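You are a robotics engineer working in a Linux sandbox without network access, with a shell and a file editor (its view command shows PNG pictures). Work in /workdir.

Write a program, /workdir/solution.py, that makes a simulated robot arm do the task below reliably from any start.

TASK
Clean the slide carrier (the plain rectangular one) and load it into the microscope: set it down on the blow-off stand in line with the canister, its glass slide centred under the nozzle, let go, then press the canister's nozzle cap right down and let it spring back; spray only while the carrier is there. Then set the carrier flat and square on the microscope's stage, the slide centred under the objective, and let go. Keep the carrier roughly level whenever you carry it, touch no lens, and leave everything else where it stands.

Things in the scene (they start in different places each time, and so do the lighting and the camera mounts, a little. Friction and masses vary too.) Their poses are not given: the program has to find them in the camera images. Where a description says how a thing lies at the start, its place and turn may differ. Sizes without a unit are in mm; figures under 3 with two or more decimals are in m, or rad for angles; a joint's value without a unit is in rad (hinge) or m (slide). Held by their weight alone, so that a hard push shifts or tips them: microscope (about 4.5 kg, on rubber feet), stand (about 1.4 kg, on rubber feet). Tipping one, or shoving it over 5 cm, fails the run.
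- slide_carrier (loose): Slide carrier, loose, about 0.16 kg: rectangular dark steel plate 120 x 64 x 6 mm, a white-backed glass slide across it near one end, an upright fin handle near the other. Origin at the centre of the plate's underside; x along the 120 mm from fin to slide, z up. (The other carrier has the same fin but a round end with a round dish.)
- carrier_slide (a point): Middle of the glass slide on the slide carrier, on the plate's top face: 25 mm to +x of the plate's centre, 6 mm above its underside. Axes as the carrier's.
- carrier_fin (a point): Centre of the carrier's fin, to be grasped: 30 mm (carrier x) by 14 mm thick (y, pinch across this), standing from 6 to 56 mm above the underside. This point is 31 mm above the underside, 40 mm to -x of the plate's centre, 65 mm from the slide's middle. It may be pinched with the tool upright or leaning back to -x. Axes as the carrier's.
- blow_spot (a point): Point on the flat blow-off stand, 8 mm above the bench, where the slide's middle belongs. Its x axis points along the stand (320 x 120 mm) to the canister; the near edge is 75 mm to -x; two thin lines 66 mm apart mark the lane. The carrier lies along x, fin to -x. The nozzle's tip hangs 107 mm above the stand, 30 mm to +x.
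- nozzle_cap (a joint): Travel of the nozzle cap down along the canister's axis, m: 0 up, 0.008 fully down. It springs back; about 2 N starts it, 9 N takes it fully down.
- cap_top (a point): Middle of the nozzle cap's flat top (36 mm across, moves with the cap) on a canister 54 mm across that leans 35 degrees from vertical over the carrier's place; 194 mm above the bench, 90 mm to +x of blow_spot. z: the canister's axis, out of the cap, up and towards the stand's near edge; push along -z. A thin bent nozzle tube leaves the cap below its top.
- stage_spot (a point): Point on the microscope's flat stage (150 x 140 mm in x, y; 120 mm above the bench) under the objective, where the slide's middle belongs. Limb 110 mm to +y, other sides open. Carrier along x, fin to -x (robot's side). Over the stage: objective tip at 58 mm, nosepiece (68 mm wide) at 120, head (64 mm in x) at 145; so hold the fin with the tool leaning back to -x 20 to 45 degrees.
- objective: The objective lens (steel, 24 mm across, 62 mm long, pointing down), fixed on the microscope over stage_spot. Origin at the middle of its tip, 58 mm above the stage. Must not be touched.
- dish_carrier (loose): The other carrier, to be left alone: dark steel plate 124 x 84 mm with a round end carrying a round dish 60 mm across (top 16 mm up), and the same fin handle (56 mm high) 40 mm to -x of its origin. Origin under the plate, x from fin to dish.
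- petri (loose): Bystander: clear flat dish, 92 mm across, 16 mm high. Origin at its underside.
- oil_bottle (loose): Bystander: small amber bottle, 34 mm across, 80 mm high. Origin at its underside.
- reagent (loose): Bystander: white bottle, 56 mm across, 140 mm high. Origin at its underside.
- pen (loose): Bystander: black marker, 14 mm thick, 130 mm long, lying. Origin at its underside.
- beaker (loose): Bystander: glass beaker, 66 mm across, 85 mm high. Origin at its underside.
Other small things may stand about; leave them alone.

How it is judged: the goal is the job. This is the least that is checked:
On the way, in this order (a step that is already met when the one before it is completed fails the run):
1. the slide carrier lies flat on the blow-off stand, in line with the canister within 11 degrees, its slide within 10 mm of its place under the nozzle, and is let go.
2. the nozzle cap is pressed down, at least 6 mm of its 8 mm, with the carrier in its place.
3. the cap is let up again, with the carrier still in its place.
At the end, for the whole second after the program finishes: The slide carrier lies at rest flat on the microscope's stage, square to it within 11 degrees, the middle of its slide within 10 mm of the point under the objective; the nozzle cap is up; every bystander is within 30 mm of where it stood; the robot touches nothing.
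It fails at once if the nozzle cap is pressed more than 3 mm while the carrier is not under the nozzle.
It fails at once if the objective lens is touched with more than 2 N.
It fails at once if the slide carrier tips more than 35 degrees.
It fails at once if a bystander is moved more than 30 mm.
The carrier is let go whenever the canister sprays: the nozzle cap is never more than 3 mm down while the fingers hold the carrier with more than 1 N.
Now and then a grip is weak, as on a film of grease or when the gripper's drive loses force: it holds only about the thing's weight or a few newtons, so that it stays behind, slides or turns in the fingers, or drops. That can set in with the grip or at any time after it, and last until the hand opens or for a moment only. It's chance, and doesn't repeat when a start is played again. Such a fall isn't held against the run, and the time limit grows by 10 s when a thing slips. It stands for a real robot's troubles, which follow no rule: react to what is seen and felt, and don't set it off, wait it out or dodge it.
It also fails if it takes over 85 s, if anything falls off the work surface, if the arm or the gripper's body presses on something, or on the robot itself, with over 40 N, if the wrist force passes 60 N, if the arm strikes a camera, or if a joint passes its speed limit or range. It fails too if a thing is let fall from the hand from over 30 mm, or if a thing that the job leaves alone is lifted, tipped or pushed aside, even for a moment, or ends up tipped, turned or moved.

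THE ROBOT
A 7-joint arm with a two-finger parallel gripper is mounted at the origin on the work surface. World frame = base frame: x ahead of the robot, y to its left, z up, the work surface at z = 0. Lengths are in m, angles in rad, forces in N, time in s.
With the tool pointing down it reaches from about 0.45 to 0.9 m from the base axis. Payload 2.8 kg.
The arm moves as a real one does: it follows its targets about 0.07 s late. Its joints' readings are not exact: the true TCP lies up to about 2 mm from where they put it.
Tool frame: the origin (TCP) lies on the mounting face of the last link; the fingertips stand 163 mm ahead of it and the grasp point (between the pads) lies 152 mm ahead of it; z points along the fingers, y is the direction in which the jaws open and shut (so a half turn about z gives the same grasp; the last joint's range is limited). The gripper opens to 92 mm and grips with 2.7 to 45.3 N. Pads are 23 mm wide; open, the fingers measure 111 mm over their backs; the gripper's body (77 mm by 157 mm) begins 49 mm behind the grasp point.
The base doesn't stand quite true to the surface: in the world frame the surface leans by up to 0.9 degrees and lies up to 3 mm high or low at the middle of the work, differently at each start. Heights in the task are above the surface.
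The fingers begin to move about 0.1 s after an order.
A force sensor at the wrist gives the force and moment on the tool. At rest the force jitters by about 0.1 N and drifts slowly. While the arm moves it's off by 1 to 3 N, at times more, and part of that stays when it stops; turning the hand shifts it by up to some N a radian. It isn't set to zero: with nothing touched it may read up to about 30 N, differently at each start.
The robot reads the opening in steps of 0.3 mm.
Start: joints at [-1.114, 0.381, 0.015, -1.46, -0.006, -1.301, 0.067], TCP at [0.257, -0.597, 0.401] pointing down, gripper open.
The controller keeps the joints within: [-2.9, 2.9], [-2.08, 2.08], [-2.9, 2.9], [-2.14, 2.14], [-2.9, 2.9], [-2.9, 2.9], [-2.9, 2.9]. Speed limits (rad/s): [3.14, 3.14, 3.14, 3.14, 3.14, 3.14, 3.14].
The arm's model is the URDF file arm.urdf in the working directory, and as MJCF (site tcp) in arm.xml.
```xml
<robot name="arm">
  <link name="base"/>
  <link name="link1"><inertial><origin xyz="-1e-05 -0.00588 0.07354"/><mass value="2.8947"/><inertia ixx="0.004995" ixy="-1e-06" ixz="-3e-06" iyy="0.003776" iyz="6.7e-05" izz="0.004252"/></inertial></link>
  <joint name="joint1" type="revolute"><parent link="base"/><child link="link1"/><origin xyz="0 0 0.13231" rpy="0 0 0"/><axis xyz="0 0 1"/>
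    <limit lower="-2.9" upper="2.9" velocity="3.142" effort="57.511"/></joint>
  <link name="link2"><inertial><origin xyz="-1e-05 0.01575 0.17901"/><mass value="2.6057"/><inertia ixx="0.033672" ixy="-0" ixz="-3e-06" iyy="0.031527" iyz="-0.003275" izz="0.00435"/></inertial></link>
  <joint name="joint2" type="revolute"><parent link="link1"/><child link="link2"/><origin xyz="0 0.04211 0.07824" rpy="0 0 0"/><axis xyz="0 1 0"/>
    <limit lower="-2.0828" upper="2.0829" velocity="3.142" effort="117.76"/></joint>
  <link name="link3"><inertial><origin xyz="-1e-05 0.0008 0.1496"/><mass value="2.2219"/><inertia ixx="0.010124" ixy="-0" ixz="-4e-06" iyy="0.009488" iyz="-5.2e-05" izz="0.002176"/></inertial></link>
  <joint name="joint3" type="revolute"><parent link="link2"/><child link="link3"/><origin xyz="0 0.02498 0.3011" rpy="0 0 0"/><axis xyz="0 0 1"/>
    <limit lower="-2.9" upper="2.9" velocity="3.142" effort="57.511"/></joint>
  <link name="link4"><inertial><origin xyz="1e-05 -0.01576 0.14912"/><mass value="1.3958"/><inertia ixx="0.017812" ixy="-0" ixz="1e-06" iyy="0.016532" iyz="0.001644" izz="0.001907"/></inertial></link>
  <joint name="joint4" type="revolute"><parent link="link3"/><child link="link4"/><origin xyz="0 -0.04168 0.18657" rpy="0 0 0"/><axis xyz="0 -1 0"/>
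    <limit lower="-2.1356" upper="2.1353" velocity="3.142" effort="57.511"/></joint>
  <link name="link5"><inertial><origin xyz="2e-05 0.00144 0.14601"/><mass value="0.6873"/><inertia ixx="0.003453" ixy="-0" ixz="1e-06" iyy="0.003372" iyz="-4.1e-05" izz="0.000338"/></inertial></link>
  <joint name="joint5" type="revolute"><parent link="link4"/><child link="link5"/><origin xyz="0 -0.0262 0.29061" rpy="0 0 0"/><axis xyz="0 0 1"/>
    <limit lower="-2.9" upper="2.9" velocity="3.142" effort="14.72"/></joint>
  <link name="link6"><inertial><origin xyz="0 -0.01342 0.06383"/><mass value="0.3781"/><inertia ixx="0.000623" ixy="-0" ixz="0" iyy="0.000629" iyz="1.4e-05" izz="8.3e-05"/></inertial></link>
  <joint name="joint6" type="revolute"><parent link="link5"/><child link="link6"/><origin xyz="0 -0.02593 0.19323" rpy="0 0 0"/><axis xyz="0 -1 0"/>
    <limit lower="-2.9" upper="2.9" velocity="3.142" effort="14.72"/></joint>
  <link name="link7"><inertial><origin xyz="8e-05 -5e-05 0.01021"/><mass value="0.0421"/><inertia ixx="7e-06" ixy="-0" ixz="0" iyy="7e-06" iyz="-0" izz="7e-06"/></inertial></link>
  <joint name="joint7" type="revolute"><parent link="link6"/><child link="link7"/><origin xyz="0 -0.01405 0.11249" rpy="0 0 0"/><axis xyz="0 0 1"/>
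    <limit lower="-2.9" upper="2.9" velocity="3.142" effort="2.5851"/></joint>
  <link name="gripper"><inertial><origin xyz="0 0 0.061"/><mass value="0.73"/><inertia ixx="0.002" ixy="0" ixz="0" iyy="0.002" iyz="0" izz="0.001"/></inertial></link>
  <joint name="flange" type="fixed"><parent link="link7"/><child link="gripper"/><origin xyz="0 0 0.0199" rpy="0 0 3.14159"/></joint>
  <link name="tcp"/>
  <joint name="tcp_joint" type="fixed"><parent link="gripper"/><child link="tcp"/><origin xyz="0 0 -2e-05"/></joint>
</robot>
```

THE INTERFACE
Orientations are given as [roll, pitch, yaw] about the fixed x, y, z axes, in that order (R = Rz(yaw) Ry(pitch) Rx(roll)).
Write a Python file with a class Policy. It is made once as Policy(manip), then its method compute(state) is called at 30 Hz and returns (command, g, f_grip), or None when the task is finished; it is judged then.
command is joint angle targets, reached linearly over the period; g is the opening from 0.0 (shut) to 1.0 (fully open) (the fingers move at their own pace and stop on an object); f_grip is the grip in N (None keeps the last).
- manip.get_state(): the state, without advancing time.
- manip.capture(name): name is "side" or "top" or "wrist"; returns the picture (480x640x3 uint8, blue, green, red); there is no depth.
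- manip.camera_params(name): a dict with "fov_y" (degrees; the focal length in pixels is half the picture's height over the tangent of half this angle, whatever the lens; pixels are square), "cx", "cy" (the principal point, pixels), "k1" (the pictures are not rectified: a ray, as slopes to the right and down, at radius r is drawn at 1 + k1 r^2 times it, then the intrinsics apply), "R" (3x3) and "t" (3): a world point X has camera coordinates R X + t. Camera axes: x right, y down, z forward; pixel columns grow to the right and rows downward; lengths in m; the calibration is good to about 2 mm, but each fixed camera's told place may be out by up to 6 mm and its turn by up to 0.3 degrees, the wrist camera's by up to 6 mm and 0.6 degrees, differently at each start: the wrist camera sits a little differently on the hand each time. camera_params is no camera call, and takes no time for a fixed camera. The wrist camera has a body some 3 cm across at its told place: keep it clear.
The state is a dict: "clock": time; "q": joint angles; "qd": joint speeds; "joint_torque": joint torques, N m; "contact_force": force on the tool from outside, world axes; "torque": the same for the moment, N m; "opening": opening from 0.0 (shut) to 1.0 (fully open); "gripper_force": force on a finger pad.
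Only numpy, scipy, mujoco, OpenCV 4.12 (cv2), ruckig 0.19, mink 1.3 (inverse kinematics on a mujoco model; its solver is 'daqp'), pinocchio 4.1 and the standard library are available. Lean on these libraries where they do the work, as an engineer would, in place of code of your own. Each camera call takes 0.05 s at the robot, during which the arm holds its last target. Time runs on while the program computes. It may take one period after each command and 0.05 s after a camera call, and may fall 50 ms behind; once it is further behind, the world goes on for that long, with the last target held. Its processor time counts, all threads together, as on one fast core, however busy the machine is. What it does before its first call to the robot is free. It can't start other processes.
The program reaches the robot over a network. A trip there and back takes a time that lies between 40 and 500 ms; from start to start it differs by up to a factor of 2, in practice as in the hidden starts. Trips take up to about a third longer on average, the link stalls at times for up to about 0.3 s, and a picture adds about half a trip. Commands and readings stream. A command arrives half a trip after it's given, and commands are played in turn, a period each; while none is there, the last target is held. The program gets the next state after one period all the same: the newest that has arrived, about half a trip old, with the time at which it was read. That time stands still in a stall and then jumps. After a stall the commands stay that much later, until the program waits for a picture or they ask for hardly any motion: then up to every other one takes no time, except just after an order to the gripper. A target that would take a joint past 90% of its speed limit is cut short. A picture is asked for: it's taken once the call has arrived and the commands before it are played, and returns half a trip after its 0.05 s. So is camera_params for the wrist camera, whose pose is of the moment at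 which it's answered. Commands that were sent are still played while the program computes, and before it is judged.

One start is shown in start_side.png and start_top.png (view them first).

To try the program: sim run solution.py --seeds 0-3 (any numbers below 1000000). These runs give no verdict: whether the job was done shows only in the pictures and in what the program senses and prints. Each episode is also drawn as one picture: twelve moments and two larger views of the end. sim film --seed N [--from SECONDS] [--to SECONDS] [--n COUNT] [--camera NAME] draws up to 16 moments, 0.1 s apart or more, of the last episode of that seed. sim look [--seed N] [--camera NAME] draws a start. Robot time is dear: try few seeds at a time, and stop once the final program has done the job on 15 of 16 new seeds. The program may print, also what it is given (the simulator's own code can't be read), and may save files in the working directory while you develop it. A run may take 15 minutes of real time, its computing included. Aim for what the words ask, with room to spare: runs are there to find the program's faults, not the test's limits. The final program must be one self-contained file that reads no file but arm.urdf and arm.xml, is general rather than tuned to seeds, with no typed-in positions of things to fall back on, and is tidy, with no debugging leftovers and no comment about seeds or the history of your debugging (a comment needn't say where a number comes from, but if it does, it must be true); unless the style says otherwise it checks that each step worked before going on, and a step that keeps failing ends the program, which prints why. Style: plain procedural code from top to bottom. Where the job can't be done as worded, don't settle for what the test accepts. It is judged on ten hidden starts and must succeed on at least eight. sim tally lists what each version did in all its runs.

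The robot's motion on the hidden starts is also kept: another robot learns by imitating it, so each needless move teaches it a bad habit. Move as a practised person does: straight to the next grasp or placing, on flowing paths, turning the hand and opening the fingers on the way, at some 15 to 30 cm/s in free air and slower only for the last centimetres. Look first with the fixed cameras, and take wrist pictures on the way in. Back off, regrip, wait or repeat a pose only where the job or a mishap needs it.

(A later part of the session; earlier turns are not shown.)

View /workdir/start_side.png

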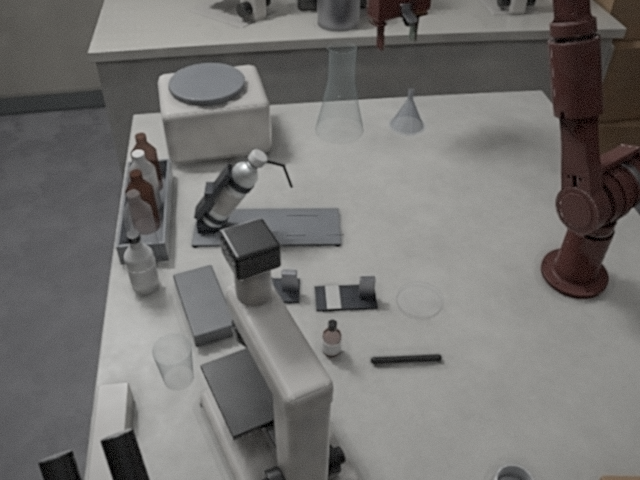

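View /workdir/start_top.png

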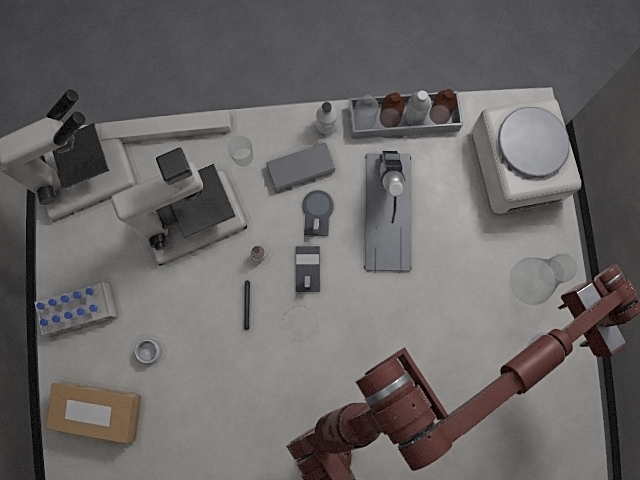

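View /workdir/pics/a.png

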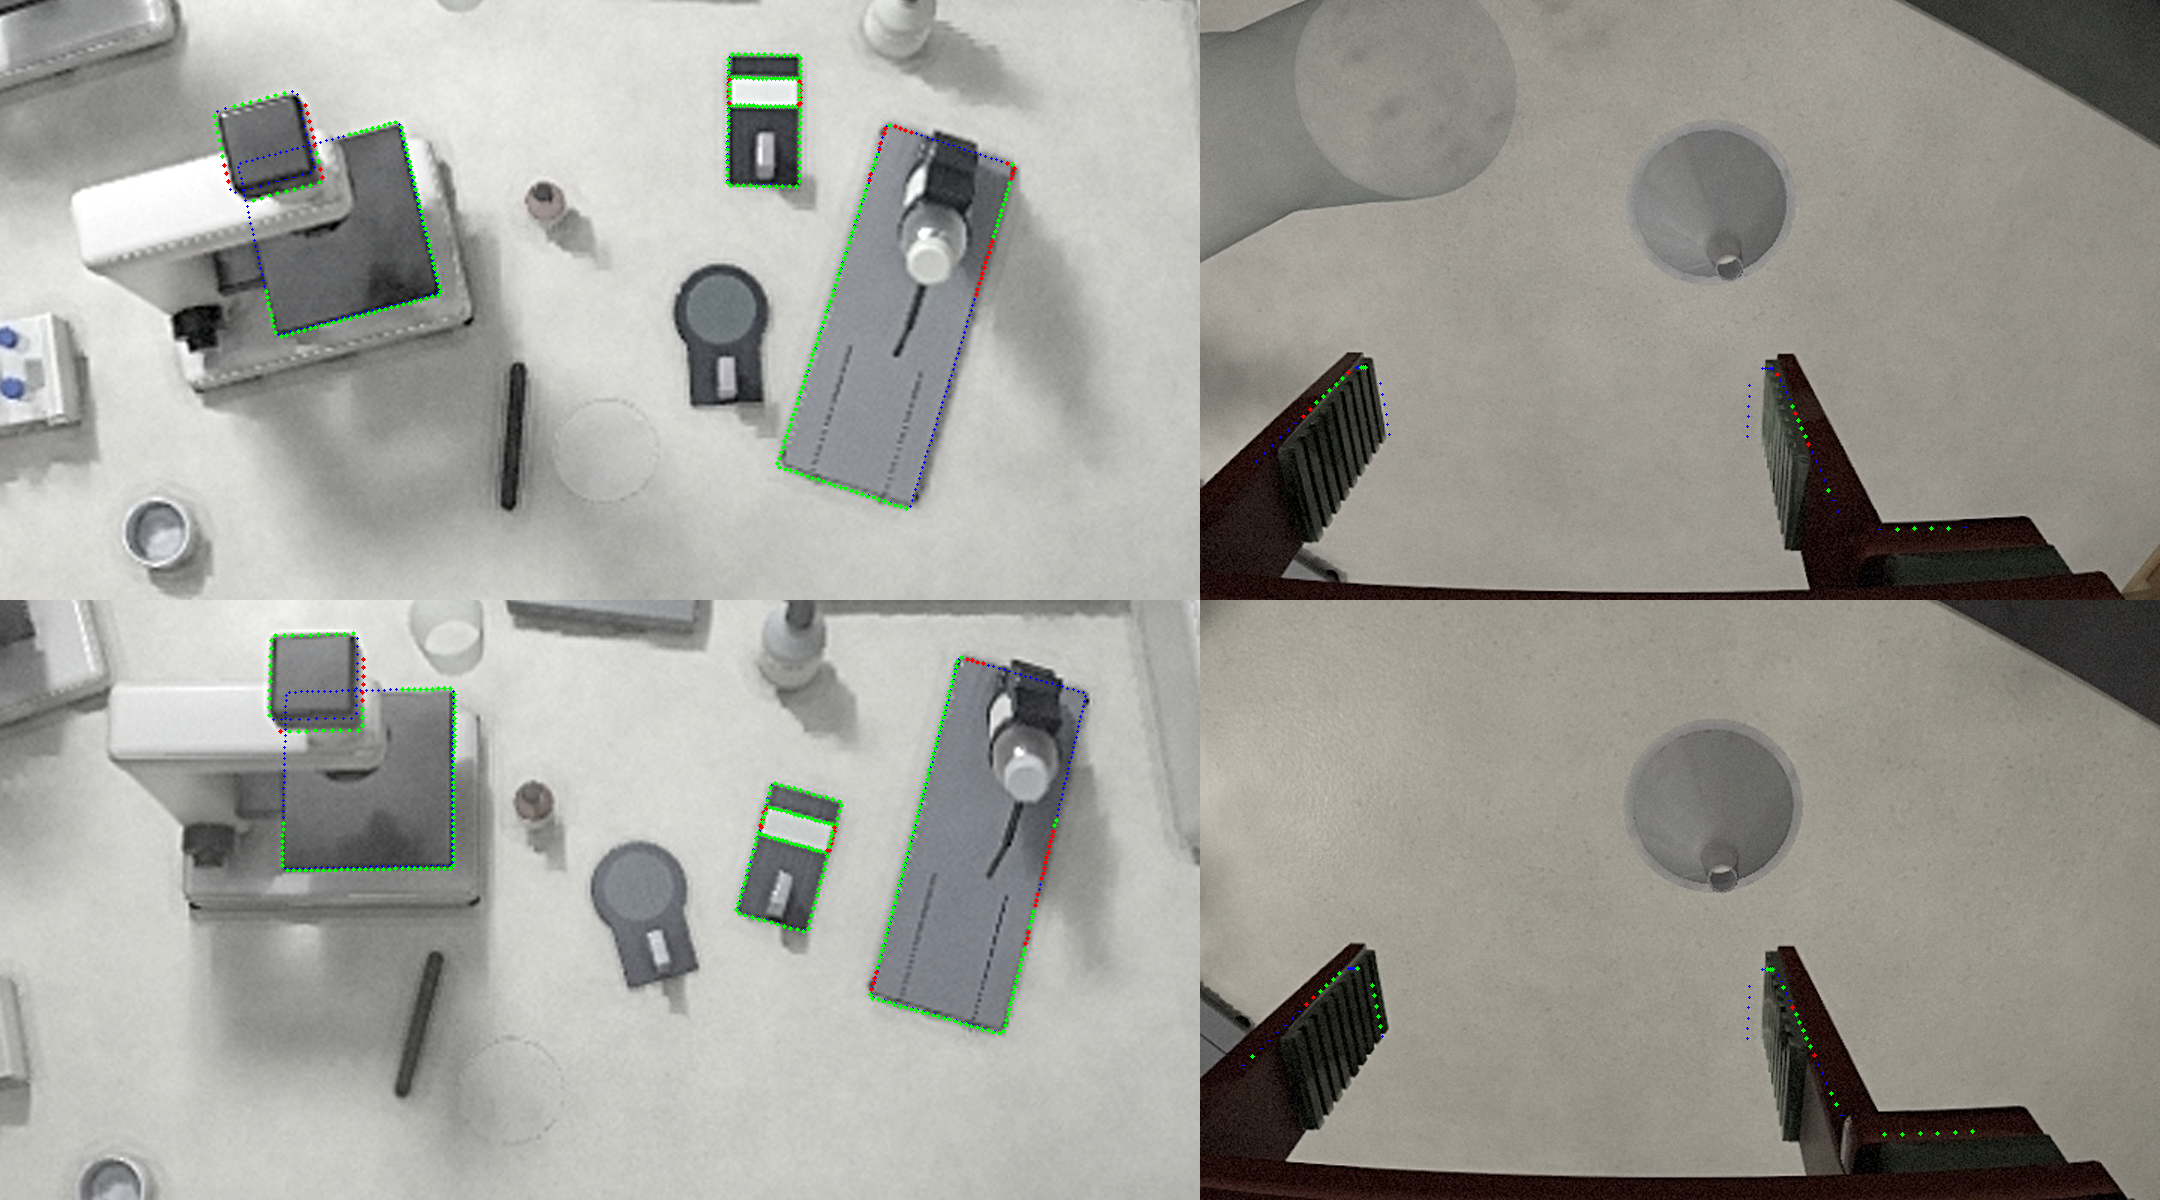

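```bash
cd /workdir; python - <<'E'
s=open('solution.py').read()
a=s.index('    "fingers": np.array(');b=s.index('}\n\n# Boxes')
s=s[:a]+'''    "fingers": np.array(edge((0.0125, 0.079, 0.1040), (0.0125, 0.061, 0.1045), 0.003)
                        + edge((0.0125, 0.0568, 0.108), (0.0125, 0.0530, 0.161), 0.003)
                        + edge((0.0125, 0.0525, 0.1625), (0.0125, 0.0495, 0.1625), 0.0006)
                        + edge((0.009, 0.0468, 0.163), (-0.009, 0.0468, 0.163), 0.003)
                        + edge((-0.009, -0.0468, 0.163), (0.009, -0.0468, 0.163), 0.003)
                        + edge((0.0125, -0.0495, 0.1625), (0.0125, -0.0525, 0.1625), 0.0006)
                        + edge((0.0125, -0.0530, 0.161), (0.0125, -0.0559, 0.120), 0.003)),
'''+s[b:]
s+='''

def surfaces():
    """The flat places the carrier can lie on: name, frame, and extent (low, high) in that frame."""
    return [("scope", where("scope"), ((-0.075, -0.070), (0.075, 0.070))),
            ("stand", where("stand"), ((-0.075, -0.060), (0.245, 0.060))),
            ("bench", where("bench"), ((-9, -9), (9, 9)))]


def surface_under(T):
    """The name and frame of the highest surface under the middle of a carrier whose frame is T."""
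    for name, surface, (low, high) in surfaces():
        middle = apply(np.linalg.inv(surface) @ T, [0.025, 0, 0])[:2]
        if np.all(middle > low) and np.all(middle < high):
            return name, surface


def believe_lying(T, spread):
    """Take the carrier to lie at about T on the surface below it."""
    height = {"scope": STAGE_TOP, "stand": STAND_TOP, "bench": 0.0}[surface_under(T)[0]]
    on_bench = np.linalg.inv(where("bench")) @ T
    scene.hold = None
    believe("carrier", [*on_bench[:2, 3], height + PINCH[2], 0, 0, heading(on_bench)], spread)


def see_lying_carrier(others=()):
    """Refine, with a wrist picture, the pose of a carrier that lies about where it is thought to."""
    view = photograph("wrist")
    score, T = search(view, "carrier", where("carrier"), 0.024, np.radians([-6, -3, 0, 3, 6]), 0.002)
    start, on_bench = scene.x.copy(), np.linalg.inv(where("bench")) @ T
    start[PARTS["carrier"]][[0, 1, 5]] = *on_bench[:2, 3], heading(on_bench)
    if score < 0.3 or fit(view, ["carrier", *others], (6, 3, 2), start)["carrier"] < 0.4:
        raise Mishap("the carrier does not lie where it should")


def see_held_carrier(target):
    """Measure, with a wrist picture, how the carrier sits in the fingers and where its target is."""
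    view = photograph("wrist")
    ideal = view.tool @ scene.hold
    believe("carrier", 0, [0.004, 0.0005, 0.004, 0.004, 0.1, 0.006])
    for droop in np.radians(np.arange(0, 46, 5)):
        score, T = search(view, "carrier", ideal @ frame(ry=droop), 0.016, [0.0], 0.002)
        if droop == 0 or score > best + 0.02:
            best, start = score, scene.x.copy()
            start[PARTS["carrier"]] = *(np.linalg.inv(ideal) @ T)[:3, 3], 0, droop, 0
    shares = fit(view, ["carrier", target], (12, 6, 3, 2), start)
    if shares["carrier"] < 0.35:
        raise Mishap("the carrier is not to be seen in the fingers")
    if shares[target] < 0.25:
        raise Failure(f"the wrist camera does not show the {target} where the top camera did")


def find_lost_carrier():
    """Search every surface around the hand for the carrier, with one camera after another."""
    turns = np.radians(np.arange(-75, 76, 5))
    for camera, cell in (("wrist", 0.003), ("top", 0.004), ("side", 0.004)):
        view, found = photograph(camera), []
        for name, surface, _ in surfaces():
            below = apply(np.linalg.inv(surface), robot.pose[:3])
            around = surface @ frame(*below[:2], PINCH[2], rz=robot.pose[YAW] - heading(surface))
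            score, T = search(view, "carrier", around, 0.24, turns, cell)
            if surface_under(T)[0] == name:
                found.append((score, T))
        score, T = max(found, key=lambda hit: hit[0], default=(0, None))
        if score > 0.5:
            believe_lying(T, [0.02, 0.02, 0.003, 0.05, 0.05, 0.1])
            fit(view, ["carrier"], (6, 3, 2))
            return
    raise Failure("the carrier was lost and no camera shows it")


def miss_from(spot):
    """How far the slide's middle is from a spot, how far the carrier is turned, and how far tilted."""
    T = np.linalg.inv(where(spot)) @ where("carrier")
    return np.linalg.norm(apply(T, -PINCH_FROM_SPOT)), abs(heading(T)), np.arccos(min(T[2, 2], 1.0))


# ---------------------------------------------------------------- moving

def command():
    return robot.q, robot.opening, GRIP


def rounded(waypoints, radius):
    """Poses at small steps along the waypoints, with the corners rounded."""
    waypoints = np.array(waypoints)
    scale = np.array([1, 1, 1, 0.1, 0.1, 0.05, 0.05])
    marks = np.r_[0, np.cumsum(np.linalg.norm(np.diff(waypoints, axis=0) * scale, axis=1) + 1e-6)]
    steps = np.linspace(0, marks[-1], max(30, int(marks[-1] / 0.004)))
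    path = np.column_stack([np.interp(steps, marks, column) for column in waypoints.T])
    pad = len(path) - 1
    mirrored = np.pad(path, ((pad, pad), (0, 0)), "reflect", reflect_type="odd")
    return gaussian_filter1d(mirrored, min(radius / steps[1], pad / 4), axis=0)[pad:-pad]


def joint_path(path):
    joints = [robot.q]
    for pose in path[1:]:
        q = inverse(pose, joints[-1])
        if q is None or np.any(np.abs(q) > JOINT_LIMITS + 0.02) or np.abs(q - joints[-1]).max() > 0.5:
            raise Failure(f"the arm cannot reach {np.round(pose[:3], 3)} on its way")
        joints.append(q)
    return np.array(joints)


def timetable(path, joints, speed, creep):
    """When each pose is passed at the speeds allowed: slower in bends, creeping over the last stretch."""
    steps = np.diff(path[:, :3], axis=0)
    lengths = np.linalg.norm(steps, axis=1) + 1e-9
    bends = np.linalg.norm(np.gradient(steps / lengths[:, None], axis=0), axis=1) / np.maximum(lengths, 1e-3)
    speeds = np.minimum(speed, np.sqrt(1.2 / (bends + 1e-6)))
    speeds = gaussian_filter1d(minimum_filter1d(speeds, 7), 3)
    to_go = np.cumsum(lengths[::-1])[::-1] - lengths / 2
    if creep:
        speeds = np.minimum(speeds, np.sqrt(CREEP ** 2 + 0.7 * np.maximum(to_go - creep, 0)))
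    turning = gaussian_filter1d(np.abs(np.diff(joints, axis=0)).max(1), 1.5) / JOINT_SPEED
    return np.r_[0, np.cumsum(((lengths / speeds) ** 4 + turning ** 4) ** 0.25)], to_go


def move(waypoints, speed=SPEED, radius=0.02, creep=0.0, until=None, opening=None):
    """One flowing move through the waypoints. It stops early, and returns True, once until() holds;
    opening(pose) sets the fingers on the way. It raises Mishap if a held carrier is lost."""
    path = rounded([robot.pose, *waypoints], radius)
    joints = joint_path(path)
    times, to_go = timetable(path, joints, speed, creep)
    easing, now, then = ruckig.Ruckig(1, PERIOD), ruckig.InputParameter(1), ruckig.OutputParameter(1)
    now.target_position, now.max_velocity, now.max_acceleration, now.max_jerk = [times[-1]], [1.0], [3.2], [22.0]
    stopped = lost = False
    running = True
    while running:
        running = easing.update(now, then) == ruckig.Result.Working
        then.pass_to_input(now)
        time = then.new_position[0]
        robot.pose, robot.q = (np.array([np.interp(time, times, column) for column in table.T])
                               for table in (path, joints))
        if opening:
            robot.opening = opening(robot.pose)
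        yield command()
        lost = lost or (scene.hold is not None and not holding())
        if not stopped and (lost or (until and until())):
            stopped = True
            now.control_interface = ruckig.ControlInterface.Velocity
            if np.interp(time, times[1:], to_go) < creep:
                running = False
    if lost:
        raise Mishap("the carrier slipped out of the fingers")
    return stopped


def wait(condition, longest):
    """Hold still until the condition is met; returns whether it was in time."""
    for _ in range(round(longest / PERIOD)):
        if condition():
            return True
        yield command()
    return False


def holding():
    return 0.009 < robot.state["opening"] * FULL_OPENING < 0.019


def force_along(direction):
    return float(np.dot(robot.state["contact_force"], direction))


def open_fingers():
    robot.opening = OPEN
    if not (yield from wait(lambda: robot.state["opening"] > OPEN - 0.1, 3.0)):
        raise Failure("the fingers do not open")


# ---------------------------------------------------------------- routes

def wrist_distance(pose):
    return np.linalg.norm(backed_off(pose, WRIST_BEHIND)[:3] - SHOULDER)


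def around_base(start, end):
    """Poses from start to end, bowed outwards where a straight line would come too near the base."""
    path = np.linspace(start, end, 9)
    nearest = min(0.44, wrist_distance(start), wrist_distance(end))
    for pose in path[1:-1]:
        while wrist_distance(pose) < nearest:
            wrist = backed_off(pose, WRIST_BEHIND)[:2]
            pose[:2] += 0.002 * wrist / np.linalg.norm(wrist)
    return list(path)


def past_canister(start, end):
    """A waypoint that keeps the hand beside the canister until it is behind the nozzle, if one is needed."""
    stand, gate = where("stand"), np.array([-0.030, 0.130])
    a, b = (apply(np.linalg.inv(stand), pose[:3]) for pose in (start, end))
    if a[0] < gate[0] or abs(a[1]) < 0.06:
        return []
    gate[1] *= np.sign(a[1])
    if abs(a[1]) > abs(gate[1]) and np.interp(abs(gate[1]), np.abs([b[1], a[1]]), [b[0], a[0]]) < gate[0]:
        return []
    share = np.linalg.norm(gate - a[:2]) / (np.linalg.norm(gate - a[:2]) + np.linalg.norm(gate - b[:2]))
    pose = start + share * (end - start)
    pose[:2] = apply(stand, [*gate, 0])[:2]
    return [pose]


def out_of_stand(start):
    """Waypoints that take the held carrier out from under the nozzle and the hand up over the cap."""
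    stand = where("stand")[:3, :3]
    return [np.r_[start[:3] + stand @ offset, start[3:]]
            for offset in ((0, 0, 0.045), (0.020, 0.060, 0.080), (0.050, 0.120, 0.150))]


# ---------------------------------------------------------------- steps

def at_carrier(lean, spin, swing):
    return hand_at(where("carrier"), (0, 0, 0), lean, spin, swing)


def choose_holds():
    """The lean for the way to the stand, and the hand's pose for setting the carrier on the stage."""
    for lean in UPRIGHT_LEANS:
        if reachable(hand_at(where("stand"), PINCH_FROM_SPOT - [0.008, 0, 0], lean, 0.0, NEAR_SWING), 0.0):
            break
    else:
        raise Failure("the stand is too near the base for the arm")
    loadings = []
    for hold in LOADING_HOLDS:
        pose = least_swing(hand_at(where("scope"), PINCH_FROM_SPOT, *hold, NEAR_SWING), 3.0)
        if pose is not None:
            loadings.append(pose)
    if not loadings:
        raise Failure("the arm cannot reach the stage with the hand leaning back")
    return lean, loadings[0]


def fetch(lean, spin):
    """Bring the open hand over the lying carrier and measure it there."""
    grasp = least_swing(at_carrier(lean, spin, FAR_SWING), 2.2)
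    if grasp is None:
        raise Failure("the carrier lies out of reach")
    over = shifted(grasp, up=0.080)
    above = robot.pose + 0.75 * (over - robot.pose)
    above[Z] = max(robot.pose[Z], over[Z])
    robot.opening = OPEN + 0.1
    yield from move([above, over], radius=0.04)
    see_lying_carrier()


def grasp(waypoints, opening=None):
    """Move along the waypoints to the fin and pinch it."""
    yield from move(waypoints, opening=opening)
    robot.opening = 0.0
    yield from wait(lambda: robot.state["gripper_force"] > GRIP / 2 and robot.state["opening"] < 0.25, 1.5)
    if not holding():
        raise Mishap("the fingers did not get the fin")
    scene.hold = np.linalg.inv(tool_frame(np.r_[0, 0, 0, 0, robot.pose[LEAN:]]))
    believe("carrier", 0, [0.002] * 6)


def hand_for(T, swing):
    """The hand pose that puts the held carrier's spot (the point under the slide's middle) at frame T."""
    held = scene.x[PARTS["carrier"]]
    turned = T @ frame(*PINCH_FROM_SPOT, rz=-held[5])
    return hand_at(turned, -held[:3], robot.pose[LEAN], robot.pose[SPIN], swing)


def set_down(waypoints, speed=SPEED):
    """Move along the waypoints, feel for the surface at the last, and let go."""
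    rest = waypoints[-1]
    free = [force_along([0, 0, 1])]

    def touched():
        if robot.pose[Z] > rest[Z] + 0.002:
            free.append(force_along([0, 0, 1]))
        return force_along([0, 0, 1]) - np.median(free[-5:]) > 4.0

    if not (yield from move([*waypoints[:-1], shifted(rest, up=-0.007)], speed, 0.012, 0.011, touched)):
        raise Failure("found no surface to set the carrier on")
    T = forward(robot.q) @ scene.hold @ frame(*scene.x[PARTS["carrier"]])
    believe_lying(T, [0.01, 0.01, 0.0005, 0.01, 0.01, 0.1])
    yield from open_fingers()


def check_placed(spot):
    see_lying_carrier([spot])
    distance, turn, tilt = miss_from(spot)
    print(f"carrier on the {spot}: {1000 * distance:.1f} mm and {np.degrees(turn):.1f} degrees off")
    if distance > 0.006 or turn > np.radians(6) or tilt > np.radians(3):
        raise Mishap(f"the carrier is not in its place on the {spot}")


def carry_to_stand(T):
    """Carry the held carrier over frame T on the stand, look, and set it down there."""
    over = shifted(hand_for(T, NEAR_SWING), up=0.060)
    lifted = shifted(robot.pose, up=CARRY + 0.005)
    level = shifted(over, up=CARRY - 0.060 - STAND_TOP)
    on_stand = np.linalg.inv(where("stand")) @ T
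    if surface_under(frame(*robot.pose[:3], rz=robot.pose[YAW]))[0] == "stand":
        yield from move([shifted(robot.pose, up=0.015), shifted(over, up=-0.045)])
    else:
        corners = [lifted, *past_canister(lifted, level), level]
        yield from move([pose for a, b in zip(corners, corners[1:]) for pose in around_base(a, b)][:-2] + [over])
    see_held_carrier("stand")
    yield from set_down([hand_for(where("stand") @ on_stand, NEAR_SWING)])


def press_cap():
    """From the fin to the cap; push it right down with the shut fingertips and let it spring back."""
    stand, spin = where("stand"), robot.pose[SPIN]
    touching = backed_off(hand_at(stand, CAP, CAP_LEAN, spin, NEAR_SWING), TIPS_AHEAD - GRASP_AHEAD)
    way = [shifted(robot.pose, ahead=0.004, up=0.070), hand_at(stand, (0.0, 0, 0.210), np.radians(20), spin, NEAR_SWING),
           backed_off(touching, 0.040)]
    axis = tool_frame(touching)[:3, 2]
    free = [force_along(-axis)]

    def push():
        if np.dot(robot.pose[:3] - touching[:3], axis) < -0.002:
            free.append(force_along(-axis))
        return force_along(-axis) - np.median(free[-5:])

    clear_of_fin = robot.pose[Z] + 0.040
    if not (yield from move([*way, backed_off(touching, -CAP_TRAVEL - 0.006)], SPEED, 0.014, CAP_TRAVEL + 0.011,
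                            lambda: push() > CAP_FORCE + 2, lambda pose: 0.0 if pose[Z] > clear_of_fin else OPEN)):
        raise Failure("the nozzle cap did not come to its stop")
    yield from wait(lambda: False, 0.2)
    return way[::-1]


def regrip_place(loading):
    """The least turn of the carrier on the stand at which the arm reaches the fin with the loading lean."""
    for turn in np.radians(np.arange(10, 81, 5)):
        T = where("stand") @ frame(-0.015, 0, rz=turn) @ frame(0.025)
        if reachable(hand_at(T, PINCH_FROM_SPOT, loading[LEAN], loading[SPIN], NEAR_SWING), 0.03):
            return T
    raise Failure("the arm cannot reach the fin on the stand with the hand leaning back")


def carry_to_stage(loading):
    """Carry the held carrier beside the stage, look, slide it in under the objective and set it down."""
    beside = shifted(hand_for(where("scope"), loading[SWING]), left=-0.125, up=0.025)
    way = out_of_stand(robot.pose)
    yield from move(way[:-1] + around_base(way[-1], beside))
    see_held_carrier("scope")
    rest = hand_for(where("scope"), loading[SWING])
    yield from set_down([shifted(rest, left=-0.090, up=0.022), shifted(rest, up=0.020), rest], 0.16)


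def job():
    start_scene()
    calibrate_wrist()
    survey()
    upright, loading = choose_holds()

    yield from fetch(upright, 0.0)
    yield from grasp([at_carrier(*robot.pose[LEAN:])])
    yield from carry_to_stand(where("stand"))
    check_placed("stand")

    way = yield from press_cap()

    leaning = at_carrier(loading[LEAN], loading[SPIN], NEAR_SWING)
    pose = leaning if reachable(leaning) else at_carrier(upright, loading[SPIN], NEAR_SWING)
    way[1][SPIN] = way[2][SPIN] = loading[SPIN]
    way[2][LEAN] = pose[LEAN]
    yield from grasp([*way, pose], lambda pose: OPEN if np.linalg.norm(pose[:3] - apply(where("stand"), CAP)) > 0.025 else 0.0)
    if pose is not leaning:
        rest = hand_for(regrip_place(loading), NEAR_SWING)
        yield from set_down([shifted(robot.pose, up=0.008), shifted(rest, up=0.008), rest])
        yield from grasp([at_carrier(loading[LEAN], loading[SPIN], NEAR_SWING)])
    yield from carry_to_stage(loading)
    check_placed("scope")
    yield from move([backed_off(robot.pose, 0.050)])


def run(link):
    robot.link = link
    robot.q, robot.opening = np.array(robot.state["q"]), 1.0
    T = forward(robot.q)
    robot.pose = np.r_[apply(T, [0, 0, GRASP_AHEAD]), heading(T), 0.0, 0.0, robot.q[1] - robot.q[2]]
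    try:
        yield from job()
        print("done")
    except (Failure, Mishap) as reason:
        print(f"stopped: {reason}")


class Policy:
    def __init__(self, manip):
        self.steps = run(manip)

    def compute(self, state):
        robot.state = state
        return next(self.steps, None)
'''
open('solution.py','w').write(s)
E
python dev/t1.py | cut -c1-125
```

```text
0 [1.0, 0.56, 0.67, 0.72, 0.69, 0.94, 0.96] [ 0.0022  0.0035  0.0018  0.0005 -0.0033 -0.0062] [ 0.623  0.005 -0.138] [ 0.442 
1 [1.0, 0.76, 0.65, 0.7, 1.0, 0.89, 0.98] [-0.0037  0.0025  0.0026  0.0009 -0.0029 -0.005 ] [ 0.545 -0.118  0.105] [ 0.439 -0
2 [0.93, 0.69, 0.75, 0.73, 0.7, 0.86, 0.96] [0.0004 0.0043 0.0043 0.0021 0.0019 0.0006] [ 0.567 -0.091 -0.383] [ 0.464 -0.324
3 [1.0, 0.68, 0.65, 0.73, 0.72, 0.96, 0.95] [ 0.0006  0.0001  0.0003  0.0001 -0.0033 -0.0042] [ 0.643 -0.091  0.003] [ 0.426 
4 [0.95, 0.68, 0.66, 0.71, 0.96, 0.94, 0.98] [ 0.0001 -0.0029  0.0077 -0.0018 -0.0019 -0.0082] [0.471 0.106 0.152] [ 0.426 -0
5 [0.9, 0.79, 0.66, 0.72, 0.99, 0.87, 1.0] [ 0.0014 -0.0046  0.0038  0.0031  0.     -0.0002] [ 0.534  0.147 -0.3  ] [ 0.471 -
6 [1.0, 0.73, 0.65, 0.7, 1.0, 0.92, 0.99] [ 0.0021  0.0013 -0.0013  0.     -0.0022 -0.0045] [ 0.624 -0.098  0.256] [ 0.483 -0
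7 [1.0, 0.75, 0.66, 0.7, 0.99, 0.89, 0.99] [-0.0017  0.0003  0.0021 -0.0009 -0.0016 -0.0059] [ 0.488  0.081 -0.114] [ 0.476 -
8 [1.0, 0.79, 0.65, 0.7, 1.0, 0.98, 0.95] [-0.0023  0.0018  0.0018  0.0015  0.001   0.002 ] [ 0.634 -0.081 -0.336] [ 0.486 -0
9 [1.0, 0.72, 0.69, 0.73, 0.78, 0.96, 0.98] [ 0.0023  0.0009  0.001   0.0042  0.0006 -0.0024] [ 0.677 -0.011 -0.671] [ 0.476 
10 [1.0, 0.73, 0.67, 0.7, 1.0, 0.95, 0.98] [-0.0035  0.0025  0.0065  0.0009 -0.0032 -0.0059] [ 0.49   0.032 -0.374] [ 0.503 -
11 [1.0, 0.75, 0.74, 0.71, 1.0, 0.91, 1.0] [0.0012 0.0043 0.0061 0.0019 0.0041 0.001 ] [0.502 0.017 0.246] [ 0.399 -0.268 -0.
12 [1.0, 0.58, 0.66, 0.71, 0.57, 0.93, 0.94] [-0.     -0.0011 -0.0015  0.0007 -0.0033 -0.0026] [0.502 0.036 0.306] [ 0.465 -0
13 [1.0, 0.69, 0.56, 0.68, 0.74, 0.81, 0.99] [ 0.0027  0.0014 -0.0001  0.0046  0.0022  0.0001] [0.607 0.12  0.332] [ 0.449 -0
14 [1.0, 0.74, 0.68, 0.7, 0.97, 1.0, 0.99] [ 0.0016  0.0028  0.0019  0.0024 -0.0013 -0.0039] [ 0.596  0.1   -0.3  ] [ 0.418 -
15 [1.0, 0.55, 0.63, 0.67, 0.98, 0.99, 0.97] [-0.0048 -0.0006 -0.001  -0.0023 -0.0055 -0.0034] [0.465 0.133 0.699] [ 0.453 -0
16 [1.0, 0.66, 0.69, 0.74, 0.83, 0.95, 0.94] [-0.0011  0.004   0.0002  0.0023  0.0007  0.0004] [0.473 0.063 0.479] [ 0.452 -0
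17 [1.0, 0.66, 0.63, 0.7, 0.91, 0.91, 1.0] [-0.0011 -0.0024 -0.002   0.0016  0.0004  0.002 ] [ 0.507 -0.043  0.25 ] [ 0.492 -
18 [1.0, 0.74, 0.69, 0.71, 0.99, 0.88, 0.97] [ 0.0008  0.0046 -0.0009  0.0021  0.0008  0.0014] [ 0.538 -0.08   0.056] [ 0.469
19 [0.93, 0.67, 0.64, 0.69, 0.98, 0.93, 0.95] [-0.0032  0.0018  0.0025  0.0042  0.0009  0.002 ] [ 0.487 -0.04  -0.311] [ 0.49
20 [1.0, 0.65, 0.67, 0.71, 1.0, 0.91, 0.97] [ 0.0005 -0.      0.0007 -0.0009 -0.0028 -0.0046] [ 0.603 -0.145 -0.534] [ 0.48  
21 [1.0, 0.71, 0.62, 0.69, 0.94, 0.95, 0.95] [ 0.     -0.0013  0.0011  0.0018  0.0005 -0.002 ] [ 0.558 -0.134 -0.296] [ 0.522
22 [1.0, 0.66, 0.66, 0.71, 0.86, 0.92, 0.94] [ 0.0007  0.0019  0.0054  0.003  -0.0005 -0.0046] [ 0.466 -0.054 -0.432] [ 0.495
23 [1.0, 0.65, 0.66, 0.67, 0.97, 0.93, 0.98] [ 0.0005  0.0026 -0.002   0.0017  0.0007  0.0006] [ 0.459 -0.095 -0.353] [ 0.437
[-0.0002  0.0012  0.0017  0.0014 -0.0007 -0.0022] [0.002  0.0024 0.0027 0.0018 0.0022 0.003 ]
```

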